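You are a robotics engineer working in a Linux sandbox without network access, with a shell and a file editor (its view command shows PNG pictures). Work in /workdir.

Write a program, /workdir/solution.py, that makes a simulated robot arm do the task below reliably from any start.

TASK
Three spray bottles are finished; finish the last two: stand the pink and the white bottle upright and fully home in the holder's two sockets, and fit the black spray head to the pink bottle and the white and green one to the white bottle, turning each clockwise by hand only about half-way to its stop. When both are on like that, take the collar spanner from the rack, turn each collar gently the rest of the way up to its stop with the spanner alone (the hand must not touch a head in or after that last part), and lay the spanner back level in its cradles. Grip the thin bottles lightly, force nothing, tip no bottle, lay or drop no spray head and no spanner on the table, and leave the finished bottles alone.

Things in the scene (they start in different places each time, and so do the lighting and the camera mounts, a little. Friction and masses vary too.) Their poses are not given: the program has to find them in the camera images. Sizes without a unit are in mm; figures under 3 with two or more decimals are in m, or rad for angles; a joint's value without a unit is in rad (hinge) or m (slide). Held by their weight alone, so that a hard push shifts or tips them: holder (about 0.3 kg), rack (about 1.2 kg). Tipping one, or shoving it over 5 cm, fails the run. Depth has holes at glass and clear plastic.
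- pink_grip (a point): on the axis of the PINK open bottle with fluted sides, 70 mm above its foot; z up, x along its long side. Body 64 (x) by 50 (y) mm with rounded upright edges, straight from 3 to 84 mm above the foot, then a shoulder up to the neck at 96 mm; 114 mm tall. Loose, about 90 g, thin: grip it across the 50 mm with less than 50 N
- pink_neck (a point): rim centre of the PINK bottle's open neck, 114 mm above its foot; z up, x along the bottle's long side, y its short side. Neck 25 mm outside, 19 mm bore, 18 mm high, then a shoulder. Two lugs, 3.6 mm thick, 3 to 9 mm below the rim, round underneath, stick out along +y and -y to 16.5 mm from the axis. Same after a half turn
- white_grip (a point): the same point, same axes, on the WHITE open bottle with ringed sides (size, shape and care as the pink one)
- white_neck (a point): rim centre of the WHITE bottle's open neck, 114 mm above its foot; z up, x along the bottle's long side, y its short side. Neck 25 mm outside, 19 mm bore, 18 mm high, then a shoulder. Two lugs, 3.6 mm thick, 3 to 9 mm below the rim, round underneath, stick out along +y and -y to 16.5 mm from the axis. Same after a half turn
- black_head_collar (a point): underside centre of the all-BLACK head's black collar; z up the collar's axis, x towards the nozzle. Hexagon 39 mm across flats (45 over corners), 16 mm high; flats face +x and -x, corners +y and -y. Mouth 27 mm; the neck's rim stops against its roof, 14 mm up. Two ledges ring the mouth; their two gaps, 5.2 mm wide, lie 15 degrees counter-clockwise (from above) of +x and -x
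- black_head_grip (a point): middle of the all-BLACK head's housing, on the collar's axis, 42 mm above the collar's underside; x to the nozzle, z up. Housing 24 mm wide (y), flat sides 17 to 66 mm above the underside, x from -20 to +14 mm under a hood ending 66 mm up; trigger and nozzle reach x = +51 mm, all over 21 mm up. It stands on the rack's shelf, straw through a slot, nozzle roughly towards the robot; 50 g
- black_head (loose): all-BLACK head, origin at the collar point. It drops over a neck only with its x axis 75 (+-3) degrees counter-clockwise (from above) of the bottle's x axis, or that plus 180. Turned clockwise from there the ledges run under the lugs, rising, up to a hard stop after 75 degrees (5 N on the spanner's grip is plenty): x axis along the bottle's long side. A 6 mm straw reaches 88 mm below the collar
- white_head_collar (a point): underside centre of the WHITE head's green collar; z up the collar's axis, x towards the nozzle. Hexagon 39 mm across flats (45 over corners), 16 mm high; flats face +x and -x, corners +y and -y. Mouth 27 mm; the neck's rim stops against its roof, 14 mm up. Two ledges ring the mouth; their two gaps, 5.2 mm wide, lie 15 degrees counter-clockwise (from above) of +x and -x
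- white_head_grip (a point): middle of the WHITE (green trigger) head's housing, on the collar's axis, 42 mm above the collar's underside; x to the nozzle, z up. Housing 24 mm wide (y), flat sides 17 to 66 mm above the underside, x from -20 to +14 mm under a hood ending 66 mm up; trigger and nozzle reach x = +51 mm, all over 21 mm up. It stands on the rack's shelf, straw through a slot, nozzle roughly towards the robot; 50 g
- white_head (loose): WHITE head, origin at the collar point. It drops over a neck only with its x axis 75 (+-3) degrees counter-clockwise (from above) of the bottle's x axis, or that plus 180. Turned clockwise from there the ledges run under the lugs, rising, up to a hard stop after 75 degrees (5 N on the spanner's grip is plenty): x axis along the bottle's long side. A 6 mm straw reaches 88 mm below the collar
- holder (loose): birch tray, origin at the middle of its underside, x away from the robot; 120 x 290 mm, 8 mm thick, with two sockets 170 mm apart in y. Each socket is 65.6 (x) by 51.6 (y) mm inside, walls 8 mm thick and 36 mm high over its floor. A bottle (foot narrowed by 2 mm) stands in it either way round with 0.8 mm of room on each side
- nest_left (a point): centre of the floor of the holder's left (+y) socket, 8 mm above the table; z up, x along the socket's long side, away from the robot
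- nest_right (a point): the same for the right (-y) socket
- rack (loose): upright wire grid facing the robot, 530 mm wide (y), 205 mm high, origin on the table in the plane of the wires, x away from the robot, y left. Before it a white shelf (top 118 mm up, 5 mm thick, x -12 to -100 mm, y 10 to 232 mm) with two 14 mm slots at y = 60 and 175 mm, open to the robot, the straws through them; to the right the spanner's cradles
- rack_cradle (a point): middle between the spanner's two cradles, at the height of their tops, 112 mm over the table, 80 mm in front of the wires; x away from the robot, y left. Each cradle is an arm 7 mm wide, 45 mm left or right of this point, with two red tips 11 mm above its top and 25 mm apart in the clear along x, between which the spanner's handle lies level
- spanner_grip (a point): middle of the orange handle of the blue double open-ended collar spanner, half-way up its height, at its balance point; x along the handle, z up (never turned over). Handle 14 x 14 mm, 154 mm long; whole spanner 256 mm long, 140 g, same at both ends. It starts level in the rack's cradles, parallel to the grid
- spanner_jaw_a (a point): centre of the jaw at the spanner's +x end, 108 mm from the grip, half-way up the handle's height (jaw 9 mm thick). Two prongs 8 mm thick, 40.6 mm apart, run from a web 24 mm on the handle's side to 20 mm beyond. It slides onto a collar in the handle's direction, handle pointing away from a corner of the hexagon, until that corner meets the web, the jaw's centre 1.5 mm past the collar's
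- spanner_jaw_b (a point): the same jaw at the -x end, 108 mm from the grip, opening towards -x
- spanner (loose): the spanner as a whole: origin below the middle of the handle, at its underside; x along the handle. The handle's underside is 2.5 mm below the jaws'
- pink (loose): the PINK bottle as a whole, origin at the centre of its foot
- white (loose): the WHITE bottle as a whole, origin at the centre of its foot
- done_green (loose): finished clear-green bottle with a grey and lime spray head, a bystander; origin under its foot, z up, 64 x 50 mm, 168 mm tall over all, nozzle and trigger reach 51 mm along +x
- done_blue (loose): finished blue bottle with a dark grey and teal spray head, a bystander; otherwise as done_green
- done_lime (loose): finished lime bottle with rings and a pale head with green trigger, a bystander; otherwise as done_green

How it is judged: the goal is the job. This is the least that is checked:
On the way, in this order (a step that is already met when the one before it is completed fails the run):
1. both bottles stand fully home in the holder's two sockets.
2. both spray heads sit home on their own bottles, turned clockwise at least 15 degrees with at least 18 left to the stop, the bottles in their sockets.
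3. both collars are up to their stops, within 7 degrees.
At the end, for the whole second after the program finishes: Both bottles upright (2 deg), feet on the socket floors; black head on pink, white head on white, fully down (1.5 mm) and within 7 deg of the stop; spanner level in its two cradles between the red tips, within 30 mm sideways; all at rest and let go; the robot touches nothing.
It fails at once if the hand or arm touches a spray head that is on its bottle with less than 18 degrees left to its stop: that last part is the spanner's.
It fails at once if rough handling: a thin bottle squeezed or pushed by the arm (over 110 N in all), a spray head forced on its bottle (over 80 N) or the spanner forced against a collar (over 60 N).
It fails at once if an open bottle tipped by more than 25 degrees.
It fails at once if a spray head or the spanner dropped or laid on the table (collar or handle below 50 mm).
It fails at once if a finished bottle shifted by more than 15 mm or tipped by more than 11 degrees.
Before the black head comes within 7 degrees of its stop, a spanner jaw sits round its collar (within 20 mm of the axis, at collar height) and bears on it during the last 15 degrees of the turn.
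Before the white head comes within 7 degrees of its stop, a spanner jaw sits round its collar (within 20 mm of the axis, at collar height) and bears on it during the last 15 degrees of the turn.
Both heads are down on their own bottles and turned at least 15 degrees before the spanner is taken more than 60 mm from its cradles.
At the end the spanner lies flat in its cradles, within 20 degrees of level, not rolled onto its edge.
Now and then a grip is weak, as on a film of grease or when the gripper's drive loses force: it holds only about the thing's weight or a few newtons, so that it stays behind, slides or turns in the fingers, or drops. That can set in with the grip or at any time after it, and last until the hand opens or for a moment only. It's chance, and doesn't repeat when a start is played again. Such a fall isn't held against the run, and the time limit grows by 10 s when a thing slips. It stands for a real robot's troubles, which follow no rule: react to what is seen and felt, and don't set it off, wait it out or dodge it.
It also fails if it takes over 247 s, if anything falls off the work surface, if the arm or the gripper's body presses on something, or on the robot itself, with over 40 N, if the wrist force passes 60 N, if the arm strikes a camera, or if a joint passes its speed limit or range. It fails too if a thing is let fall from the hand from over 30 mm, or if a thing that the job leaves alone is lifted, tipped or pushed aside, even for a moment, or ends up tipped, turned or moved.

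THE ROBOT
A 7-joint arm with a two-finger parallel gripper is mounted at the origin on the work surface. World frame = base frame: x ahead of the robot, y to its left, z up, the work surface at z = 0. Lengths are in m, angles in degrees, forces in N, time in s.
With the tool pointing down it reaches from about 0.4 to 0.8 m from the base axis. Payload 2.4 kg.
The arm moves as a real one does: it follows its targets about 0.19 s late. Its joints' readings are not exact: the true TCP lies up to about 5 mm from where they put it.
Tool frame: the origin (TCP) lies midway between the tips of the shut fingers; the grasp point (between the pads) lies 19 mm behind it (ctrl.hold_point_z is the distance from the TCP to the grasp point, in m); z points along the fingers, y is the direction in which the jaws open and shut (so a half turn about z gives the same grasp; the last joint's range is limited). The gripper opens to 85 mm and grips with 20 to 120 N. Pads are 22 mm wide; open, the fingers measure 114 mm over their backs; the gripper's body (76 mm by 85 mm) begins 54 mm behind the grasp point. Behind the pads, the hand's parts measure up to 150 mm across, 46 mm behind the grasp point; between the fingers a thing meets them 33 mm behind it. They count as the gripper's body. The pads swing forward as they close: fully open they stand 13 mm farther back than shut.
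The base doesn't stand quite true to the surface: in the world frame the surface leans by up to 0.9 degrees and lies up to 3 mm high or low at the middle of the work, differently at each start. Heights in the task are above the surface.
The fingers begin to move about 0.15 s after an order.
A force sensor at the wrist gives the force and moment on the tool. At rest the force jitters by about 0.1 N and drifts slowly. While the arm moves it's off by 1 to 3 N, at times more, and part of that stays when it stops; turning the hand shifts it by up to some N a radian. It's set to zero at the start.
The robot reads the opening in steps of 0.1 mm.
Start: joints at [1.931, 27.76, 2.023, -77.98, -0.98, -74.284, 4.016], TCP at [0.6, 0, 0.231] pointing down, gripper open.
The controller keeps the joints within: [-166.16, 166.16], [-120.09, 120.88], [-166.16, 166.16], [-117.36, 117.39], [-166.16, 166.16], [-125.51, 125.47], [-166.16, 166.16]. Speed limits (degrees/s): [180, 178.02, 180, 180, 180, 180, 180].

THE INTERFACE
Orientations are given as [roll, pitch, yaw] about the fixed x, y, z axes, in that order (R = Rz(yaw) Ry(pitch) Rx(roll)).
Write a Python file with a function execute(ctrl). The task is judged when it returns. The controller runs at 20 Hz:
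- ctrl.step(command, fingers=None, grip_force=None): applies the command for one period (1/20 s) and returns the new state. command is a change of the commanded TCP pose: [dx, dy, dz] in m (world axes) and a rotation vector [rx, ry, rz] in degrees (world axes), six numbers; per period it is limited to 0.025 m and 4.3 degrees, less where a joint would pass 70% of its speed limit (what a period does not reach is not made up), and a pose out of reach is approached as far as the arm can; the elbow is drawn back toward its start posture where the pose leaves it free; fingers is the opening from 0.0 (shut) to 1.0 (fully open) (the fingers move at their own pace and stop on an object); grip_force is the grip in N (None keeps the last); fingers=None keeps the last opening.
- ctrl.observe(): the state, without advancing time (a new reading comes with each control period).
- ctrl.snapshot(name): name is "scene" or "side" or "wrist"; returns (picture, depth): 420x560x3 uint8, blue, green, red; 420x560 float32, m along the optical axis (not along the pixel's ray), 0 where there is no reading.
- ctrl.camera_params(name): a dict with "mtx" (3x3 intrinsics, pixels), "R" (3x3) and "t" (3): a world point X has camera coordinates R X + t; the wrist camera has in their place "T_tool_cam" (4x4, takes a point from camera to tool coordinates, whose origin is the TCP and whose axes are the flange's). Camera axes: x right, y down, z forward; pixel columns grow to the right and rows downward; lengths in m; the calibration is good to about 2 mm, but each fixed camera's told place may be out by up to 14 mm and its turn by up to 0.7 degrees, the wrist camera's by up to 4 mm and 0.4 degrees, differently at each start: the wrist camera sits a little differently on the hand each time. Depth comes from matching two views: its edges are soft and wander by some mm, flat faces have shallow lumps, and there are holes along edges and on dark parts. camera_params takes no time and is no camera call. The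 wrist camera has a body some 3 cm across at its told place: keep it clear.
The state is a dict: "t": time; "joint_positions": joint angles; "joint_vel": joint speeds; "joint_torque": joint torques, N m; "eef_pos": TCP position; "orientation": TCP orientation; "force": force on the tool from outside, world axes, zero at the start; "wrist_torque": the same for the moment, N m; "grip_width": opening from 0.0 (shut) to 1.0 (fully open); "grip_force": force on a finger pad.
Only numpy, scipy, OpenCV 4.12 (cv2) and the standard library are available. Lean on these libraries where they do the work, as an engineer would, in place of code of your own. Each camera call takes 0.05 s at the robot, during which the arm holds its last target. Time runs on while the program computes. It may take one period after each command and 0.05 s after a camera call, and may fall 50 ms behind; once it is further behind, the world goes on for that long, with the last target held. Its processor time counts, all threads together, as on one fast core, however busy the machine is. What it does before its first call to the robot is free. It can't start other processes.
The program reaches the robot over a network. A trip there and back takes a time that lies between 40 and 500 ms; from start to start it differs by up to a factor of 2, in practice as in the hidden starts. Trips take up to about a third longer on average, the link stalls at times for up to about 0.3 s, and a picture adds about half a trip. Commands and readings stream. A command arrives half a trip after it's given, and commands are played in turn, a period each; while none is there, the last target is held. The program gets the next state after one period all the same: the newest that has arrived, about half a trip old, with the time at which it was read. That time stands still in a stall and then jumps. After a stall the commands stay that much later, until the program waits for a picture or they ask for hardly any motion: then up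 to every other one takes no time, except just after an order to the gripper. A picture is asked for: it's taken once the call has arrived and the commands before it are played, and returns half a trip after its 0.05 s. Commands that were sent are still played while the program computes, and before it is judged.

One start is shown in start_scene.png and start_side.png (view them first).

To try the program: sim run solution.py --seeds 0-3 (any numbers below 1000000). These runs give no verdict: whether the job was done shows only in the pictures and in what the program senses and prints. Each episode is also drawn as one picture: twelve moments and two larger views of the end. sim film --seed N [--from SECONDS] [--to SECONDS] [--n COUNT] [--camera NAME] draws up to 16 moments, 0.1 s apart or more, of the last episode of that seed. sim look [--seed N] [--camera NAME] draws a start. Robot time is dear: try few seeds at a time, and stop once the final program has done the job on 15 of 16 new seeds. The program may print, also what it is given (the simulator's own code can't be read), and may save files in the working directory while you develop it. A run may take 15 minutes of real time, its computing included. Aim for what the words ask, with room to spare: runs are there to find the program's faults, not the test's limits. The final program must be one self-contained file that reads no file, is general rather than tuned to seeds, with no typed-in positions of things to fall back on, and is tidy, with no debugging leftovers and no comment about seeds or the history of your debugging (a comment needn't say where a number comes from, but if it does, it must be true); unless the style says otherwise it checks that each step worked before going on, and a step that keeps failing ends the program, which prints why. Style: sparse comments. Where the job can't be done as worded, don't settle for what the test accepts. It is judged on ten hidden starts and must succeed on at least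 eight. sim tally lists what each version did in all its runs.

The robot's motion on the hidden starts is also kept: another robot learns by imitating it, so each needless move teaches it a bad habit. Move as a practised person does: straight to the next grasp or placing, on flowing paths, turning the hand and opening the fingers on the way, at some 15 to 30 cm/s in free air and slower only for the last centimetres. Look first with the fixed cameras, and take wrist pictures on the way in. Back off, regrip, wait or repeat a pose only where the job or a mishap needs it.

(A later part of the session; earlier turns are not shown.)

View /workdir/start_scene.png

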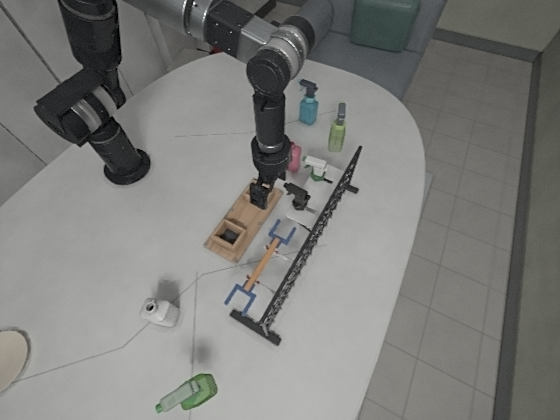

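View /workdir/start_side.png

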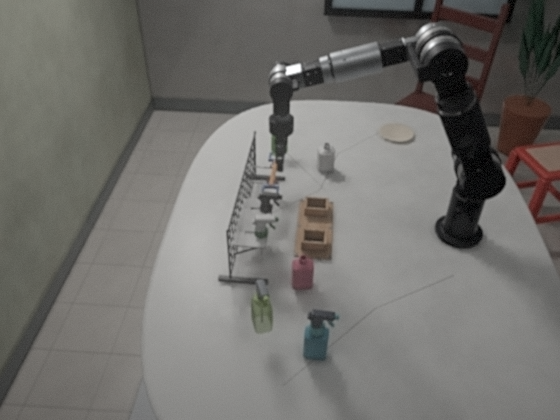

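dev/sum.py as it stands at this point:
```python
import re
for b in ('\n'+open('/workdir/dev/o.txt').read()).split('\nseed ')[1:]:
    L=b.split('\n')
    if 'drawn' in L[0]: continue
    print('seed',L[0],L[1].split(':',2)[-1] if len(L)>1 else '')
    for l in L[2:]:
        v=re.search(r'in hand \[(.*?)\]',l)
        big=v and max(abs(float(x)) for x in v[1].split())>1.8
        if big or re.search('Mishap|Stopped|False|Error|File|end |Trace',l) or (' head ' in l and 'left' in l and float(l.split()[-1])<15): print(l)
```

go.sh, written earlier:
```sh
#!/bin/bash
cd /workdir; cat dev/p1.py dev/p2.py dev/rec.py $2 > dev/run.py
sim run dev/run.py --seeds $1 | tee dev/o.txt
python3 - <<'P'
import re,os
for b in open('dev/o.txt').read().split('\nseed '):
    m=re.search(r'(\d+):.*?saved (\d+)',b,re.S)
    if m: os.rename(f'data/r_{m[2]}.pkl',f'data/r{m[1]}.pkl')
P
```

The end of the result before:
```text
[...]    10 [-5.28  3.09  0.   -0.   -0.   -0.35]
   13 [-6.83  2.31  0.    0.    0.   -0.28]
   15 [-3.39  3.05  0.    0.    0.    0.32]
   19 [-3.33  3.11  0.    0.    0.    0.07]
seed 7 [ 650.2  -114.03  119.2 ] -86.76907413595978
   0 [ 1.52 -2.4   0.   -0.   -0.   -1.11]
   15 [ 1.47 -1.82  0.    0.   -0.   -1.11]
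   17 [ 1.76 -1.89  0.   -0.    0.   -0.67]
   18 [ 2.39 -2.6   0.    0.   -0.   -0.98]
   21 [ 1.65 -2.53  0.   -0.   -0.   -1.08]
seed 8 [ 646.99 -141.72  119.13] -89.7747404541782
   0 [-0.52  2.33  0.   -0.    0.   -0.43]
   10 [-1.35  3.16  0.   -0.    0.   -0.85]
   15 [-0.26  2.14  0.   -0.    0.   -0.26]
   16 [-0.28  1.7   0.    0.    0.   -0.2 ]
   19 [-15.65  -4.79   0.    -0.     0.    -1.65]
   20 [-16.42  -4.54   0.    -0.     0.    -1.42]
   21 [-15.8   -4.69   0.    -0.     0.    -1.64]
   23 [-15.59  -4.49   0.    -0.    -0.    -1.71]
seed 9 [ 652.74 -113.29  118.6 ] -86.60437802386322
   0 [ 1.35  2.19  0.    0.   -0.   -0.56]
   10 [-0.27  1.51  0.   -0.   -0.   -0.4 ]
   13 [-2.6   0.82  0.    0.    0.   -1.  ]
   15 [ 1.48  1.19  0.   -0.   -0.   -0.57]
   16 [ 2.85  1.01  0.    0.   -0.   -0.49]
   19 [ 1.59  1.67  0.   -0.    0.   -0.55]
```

```bash
cd /workdir && dev/go.sh 8,10,11,12 > /dev/null; python3 dev/sum.py; grep -E "cradle|laid| on | turned True|spanner" dev/o.txt
```

```text
seed 8: ran (107.14 s, 0.59 s of it while the program computed)  10.68, 'joint_speed': 0.44}
      64.1  in hand [ 0.49  0.01 -0.04 -0.02 -3.47 -0.01] 1.0 [ 0.1   1.42 -1.51] 59.37 12.87
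      64.1  head -1 [ 1.22  8.68 -1.01 -0.2   0.21 -1.42] 0.94 3205 left -1.42
      64.1  head 1 [ 0.72  8.62 -0.01 -0.1   0.02  7.8 ] 0.98 6171 left 7.8
      65.8  head 1 [-0.17 -8.46  0.08  0.21  0.05 -1.41] 0.99 6044 left 6.4
      73.0  head -1 [-0.26 -8.31  0.79 -0.13 -0.14 -0.36] 0.98 8624 left -1.78
      73.0  head 1 [-1.04 -0.78 -0.01 -0.4   0.03  5.27] 0.97 5384 left 5.27
      74.6  head 1 [ 1.31 -0.29  0.04  0.14 -0.02 -0.13] 0.99 5996 left 5.14
      82.0  head -1 [ 0.29 -0.17 -0.05 -0.13 -0.18  0.23] 0.98 8545 left -1.54
      82.0  head 1 [-1.32  0.42 -0.01 -0.13  0.02  6.12] 0.96 5406 left 6.12
      83.7  head 1 [ 1.16  0.05  0.01  0.11  0.02 -0.04] 0.99 6029 left 6.08
      91.0  head -1 [-0.09 -0.24  0.03 -0.13  0.05  0.08] 0.98 8592 left -1.47
      91.0  head 1 [-1.28 -0.48  0.01 -0.14  0.09  5.13] 0.96 5371 left 5.13
      92.8  head 1 [ 1.24 -0.11 -0.04  0.15 -0.13 -0.02] 0.99 6132 left 5.11
     100.0  head -1 [-0.11 -0.04  0.05 -0.11 -0.07  0.14] 0.99 8612 left -1.33
     100.0  head 1 [-1.27  0.32 -0.01 -0.06  0.05  5.79] 0.96 5378 left 5.79
     101.6  head 1 [ 1.35 -0.43  0.04  0.08 -0.11 -0.13] 0.99 5896 left 5.66
    Stopped: a collar does not come up to its stop
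seed 10: ran (73.74 s, 0.28 s of it while the program computed)  8.36, 'joint_speed': 0.46}
      15.7  in hand [  1.74  -0.05 -12.94  -0.1    0.17  -0.3 ] 0.98 [-0.08 -0.2  -0.95] 32.34 49.17
      15.7 Mishap regrip
      68.5  head -1 [ 0.87  0.12 -0.01 -0.11 -0.01 -0.82] 0.99 7282 left -0.82
      68.5  head 1 [ 0.31 -0.42  0.14  0.05  0.1   0.74] 0.96 4920 left 0.74
      72.2 end [ 0.82  0.53 -0.11  0.23  0.18 -0.26] 0.96
seed 11: ran (78.53 s, 0.49 s of it while the program computed)  16.85, 'joint_speed': 0.46}
      53.6  on False [-1.3   0.4   3.37 -0.43 -0.04 -0.11]
      55.9  in hand [ 1.19  0.45  0.07 -0.46 -7.34 -0.54] 1.0 [-0.47  0.33 -1.2 ] 60.24 12.87
      55.9  head -1 [-0.69  0.61  0.06 -0.16 -0.08  1.5 ] 0.99 7255 left 1.5
      57.6 Mishap spanner regrip
      73.7  head -1 [ 0.25  0.08 -0.07 -0.1  -0.12 -0.17] 0.99 7209 left 1.33
      73.7  head 1 [-0.15 -0.46  0.04 -0.15  0.06 -0.5 ] 0.96 4777 left -0.5
      77.1 end [ 1.48  0.27 -0.45  0.16 -0.02  0.06] 0.98
seed 12: ran (81.97 s, 0.55 s of it while the program computed)  10.15, 'joint_speed': 0.51}
      51.5  in hand [-0.98  0.62 -5.8   0.    0.22 -0.41] 1.0 [ 0.05  0.61 -1.11] 63.49 12.54
      55.0  on False [-0.75 -0.51  2.88 -0.48 -0.07 -0.09]
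      56.9  in hand [ 1.95 -0.01  0.12 -0.05 -8.87 -0.03] 1.0 [-0.1   0.73 -1.03] 63.73 12.54
      56.9  head -1 [ 0.51  0.58 -0.2  -0.08 -0.21 -1.34] 0.99 7336 left -1.34
      58.7 Mishap spanner regrip
      67.0  in hand [-1.04  0.03 -4.22  0.    0.33  0.01] 1.0 [-0.33  0.3  -1.14] 63.31 12.54
      76.1  head -1 [ 0.17 -0.07 -0.04 -0.03  0.05 -0.23] 0.98 7415 left -1.58
      76.1  head 1 [-0.35  0.92  0.05 -0.1   0.06 -1.38] 0.97 4616 left -1.38
      80.5 end [ 1.75  1.17  0.63  0.28  0.14 -0.22] 0.97
      42.7 spanner [-0.34  0.92 -0.16 -0.01  0.03 -0.29] 0.96
      42.7  cradle [ 0.09  1.12  0.    0.01 -0.03  0.1 ]
      48.2  on True [-0.37 -0.14  0.08  0.01 -0.    0.01]
      51.2  turned True 35.57 [  0.17  -0.14  -0.02  -0.    -0.04 -43.2 ] [ 0.73  1.21 -0.33  0.06 -0.19  0.02]
      57.5  on True [-0.44  1.23  0.92  0.12 -0.03  0.05]
      60.8  turned True 33.65 [  0.06   1.02  -0.36   0.04   0.   -41.64] [ 0.51  0.85  0.2  -0.09 -0.06  0.06]
      68.2  on True [ 0.66  0.22 -0.2  -0.08 -0.17  0.07]
      70.0  turned True 6.4 [ -0.17  -0.28  -0.04  -0.02   0.02 -14.14] [ 1.07  0.29  0.11 -0.14 -0.18  0.18]
      77.1  on True [ 0.62  0.41  0.11 -0.09 -0.14  0.07]
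      78.9  turned True 5.14 [ -0.33  -0.29  -0.03  -0.02   0.03 -12.8 ] [ 1.18  0.24  0.16 -0.09 -0.2   0.19]
      86.1  on True [ 0.43  0.06  0.12 -0.08 -0.17  0.06]
      87.8  turned True 6.08 [ -0.32  -0.23  -0.01  -0.02   0.03 -13.73] [ 1.35  0.35  0.18 -0.1  -0.21  0.18]
      95.2  on True [ 0.89  0.28  0.17 -0.08 -0.17  0.06]
      96.9  turned True 5.11 [ -0.3   -0.24  -0.01  -0.02   0.03 -12.78] [ 0.94  0.31  0.08 -0.09 -0.21  0.18]
     104.0  on True [ 0.58  0.38  0.11 -0.08 -0.16  0.07]
     105.7  turned True 5.66 [ -0.28  -0.26  -0.01  -0.02   0.03 -13.36] [ 0.72  0.04 -0.18 -0.09 -0.22  0.2 ]
      47.7 spanner [-1.07  1.63  0.52  0.    0.03  0.08] 0.96
      47.7  cradle [ 1.91  1.86  0.   -0.   -0.03 -0.63]
      53.1  on True [-0.12  0.12  0.06  0.02  0.    0.01]
      56.1  turned True 35.67 [  0.44  -0.06   0.     0.03  -0.07 -43.38] [ 0.98  0.46  0.14  0.11 -0.14  0.  ]
      62.1  on True [ 0.19  0.3   0.   -0.09 -0.08  0.01]
      65.5  turned True 35.72 [ -0.36   0.89  -0.22   0.03   0.02 -43.68] [ 0.37  0.36  0.33 -0.09  0.02  0.02]
      70.7  laid True [ 0.37 -0.23  0.91 -0.   -0.    0.01] [ 0.01 -0.1  -0.2   0.01  0.01 -0.  ]
      41.1 spanner [ 1.13  1.06  0.25  0.01 -0.01 -0.22] 0.96
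      41.1  cradle [-1.27 -1.56  0.   -0.01  0.01  0.29]
      46.1  on True [ 0.72 -1.21  0.78 -0.2  -0.03  0.03]
      49.0  turned True 35.24 [ -0.14  -0.13   0.04  -0.04  -0.   -43.01] [-0.5  -0.94 -0.09 -0.18  0.08  0.08]
      53.6  on False [-1.3   0.4   3.37 -0.43 -0.04 -0.11]
      57.6 Mishap spanner regrip
      61.2  laid True [ 0.04 -0.23  1.08 -0.05  0.01 -0.03] [ 0.17 -0.31  0.21 -0.    0.01  0.  ]
      67.8  on True [ 0.03 -0.23  0.27 -0.11 -0.06 -0.  ]
      70.9  turned True 34.12 [ -0.05   0.92  -0.12   0.04   0.02 -42.07] [-0.22  0.83  0.54 -0.07  0.04  0.04]
      75.8  laid True [ 0.26 -0.21  1.04  0.   -0.01  0.01] [ 0.09 -0.07 -0.01  0.02 -0.    0.01]
      41.7 spanner [-1.18  1.15 -0.22 -0.    0.03 -0.28] 0.96
      41.7  cradle [ 3.68 -0.32  0.    0.   -0.03  1.01]
      46.5  on True [-0.37  0.16 -0.2   0.02  0.   -0.  ]
      49.6  turned True 35.24 [  0.14  -0.15  -0.03  -0.03  -0.02 -43.1 ] [ 0.9   0.04  0.32  0.02 -0.2  -0.  ]
      55.0  on False [-0.75 -0.51  2.88 -0.48 -0.07 -0.09]
      58.7 Mishap spanner regrip
      62.6  laid True [-0.05 -0.26  1.07 -0.04  0.01 -0.  ] [ 0.24  0.12  0.15 -0.    0.    0.01]
      69.7  on True [-0.28  0.45  0.1  -0.09 -0.06  0.  ]
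      73.0  turned True 33.97 [ -0.25   0.94  -0.25   0.04   0.02 -41.92] [-0.41  0.72  0.49 -0.08  0.1   0.02]
      78.6  laid True [ 0.54 -0.17  0.98 -0.   -0.    0.03] [-0.15  0.    0.34  0.02  0.01  0.  ]
```

```bash
cd /workdir && awk '/^seed 8:/,/^seed 10:/' dev/o.txt | sed -n '24,62p'; python3 dev/v.py 8 53 72; cp tmp.png tmp3.png; cp tmp2.png tmp4.png; python3 dev/v.py 11 50 57
```

View /workdir/tmp3.png

View /workdir/tmp.png

```text
      28.8  in hand [ 0.12 -0.03  0.02  0.02 -0.04  0.  ] 0.99 [-0.07 -0.42  5.66] 31.74 23.65
      28.8  turned [  -0.96   -0.43   99.8     0.      0.24 -144.79] [-0.94 -0.34  4.04 -0.07  0.05 -0.  ]
      31.3 pink head [650.67 173.25 117.2    0.01  -0.01 173.19] 0.98
      32.6  grip 23.65 30.26
      35.3  in hand [ 0.16 -0.03  1.23  0.01 -0.17  0.  ] 0.99 [ 1.08  0.04 -0.18] 30.26 23.65
      35.3  holder moved [ 0.09 -0.31 -0.5   0.04 -0.03  0.  ] 0.95
      35.3  neck [-0.07  0.02 -0.33  0.15 -0.01  0.2 ] 0.93 [-0.5   0.04 -0.02  0.15 -0.03  0.21]
      37.9  down True [ 0.04 -0.12  0.78 -0.03 -0.01 -0.01] [ 0.01  0.09  0.02 -0.01 -0.   -0.  ]
      39.4  in hand [-0.   -0.02  0.02  0.01  0.11 -0.  ] 0.99 [ 1.03 -0.3   0.91] 30.5 23.65
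      39.4  turned [  -0.93   -0.5   100.28    0.23    0.18 -144.56] [-0.14 -0.57  2.19 -0.04 -0.06 -0.  ]
      42.7 spanner [-0.34  0.92 -0.16 -0.01  0.03 -0.29] 0.96
      42.7  cradle [ 0.09  1.12  0.    0.01 -0.03  0.1 ]
      42.7  holder moved [-1.27  0.19  0.46  0.07  0.02 -0.12] 0.94
      42.7  head -1 [-1.24  0.07  0.12 -0.03  0.18  0.36] 0.94 5555 left 35.57
      44.5  grip 12.87 59.62
      46.2  in hand [-0.2   0.05  0.69  0.    0.04  0.02] 1.0 [ 0.05  0.75 -1.38] 59.23 12.87
      48.2  on True [-0.37 -0.14  0.08  0.01 -0.    0.01]
      51.2  turned True 35.57 [  0.17  -0.14  -0.02  -0.    -0.04 -43.2 ] [ 0.73  1.21 -0.33  0.06 -0.19  0.02]
      54.8  in hand [-0.41  0.04  0.1  -0.   -0.01  0.02] 1.0 [-0.1   0.67 -1.28] 59.23 12.87
      54.8  holder moved [ 0.77  0.24 -0.17 -0.    0.03 -0.14] 0.97
      54.8  head 1 [ 0.12 -0.76 -0.4   0.18 -0.22 -1.8 ] 0.99 5989 left 33.65
      57.5  on True [-0.44  1.23  0.92  0.12 -0.03  0.05]
      60.8  turned True 33.65 [  0.06   1.02  -0.36   0.04   0.   -41.64] [ 0.51  0.85  0.2  -0.09 -0.06  0.06]
      64.1  in hand [ 0.49  0.01 -0.04 -0.02 -3.47 -0.01] 1.0 [ 0.1   1.42 -1.51] 59.37 12.87
      64.1  holder moved [ -2.19 -20.31   0.14   0.03   0.05  -0.75] 0.83
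      64.1  head -1 [ 1.22  8.68 -1.01 -0.2   0.21 -1.42] 0.94 3205 left -1.42
      64.1  head 1 [ 0.72  8.62 -0.01 -0.1   0.02  7.8 ] 0.98 6171 left 7.8
      65.8  in hand [ 0.1  -0.01  0.07 -0.02  0.01 -0.01] 1.0 [ 0.07  0.88 -1.31] 59.39 12.87
      65.8  holder moved [ 0.76 -9.04 -0.17 -0.06 -0.02  0.03] 0.97
      65.8  head 1 [-0.17 -8.46  0.08  0.21  0.05 -1.41] 0.99 6044 left 6.4
      68.2  on True [ 0.66  0.22 -0.2  -0.08 -0.17  0.07]
      70.0  turned True 6.4 [ -0.17  -0.28  -0.04  -0.02   0.02 -14.14] [ 1.07  0.29  0.11 -0.14 -0.18  0.18]
      73.0  in hand [-0.15  0.01 -0.11 -0.02 -0.06 -0.  ] 1.0 [-0.29  1.37 -1.4 ] 59.37 12.87
      73.0  holder moved [-0.72  0.38  0.23  0.05 -0.03 -0.04] 0.96
      73.0  head -1 [-0.26 -8.31  0.79 -0.13 -0.14 -0.36] 0.98 8624 left -1.78
      73.0  head 1 [-1.04 -0.78 -0.01 -0.4   0.03  5.27] 0.97 5384 left 5.27
      74.6  in hand [-0.18  0.01  0.08 -0.02  0.04 -0.01] 1.0 [ 0.06  0.87 -1.42] 59.41 12.87
      74.6  holder moved [ 0.61 -0.23 -0.28 -0.02  0.01 -0.14] 0.98
      74.6  head 1 [ 1.31 -0.29  0.04  0.14 -0.02 -0.13] 0.99 5996 left 5.14
```

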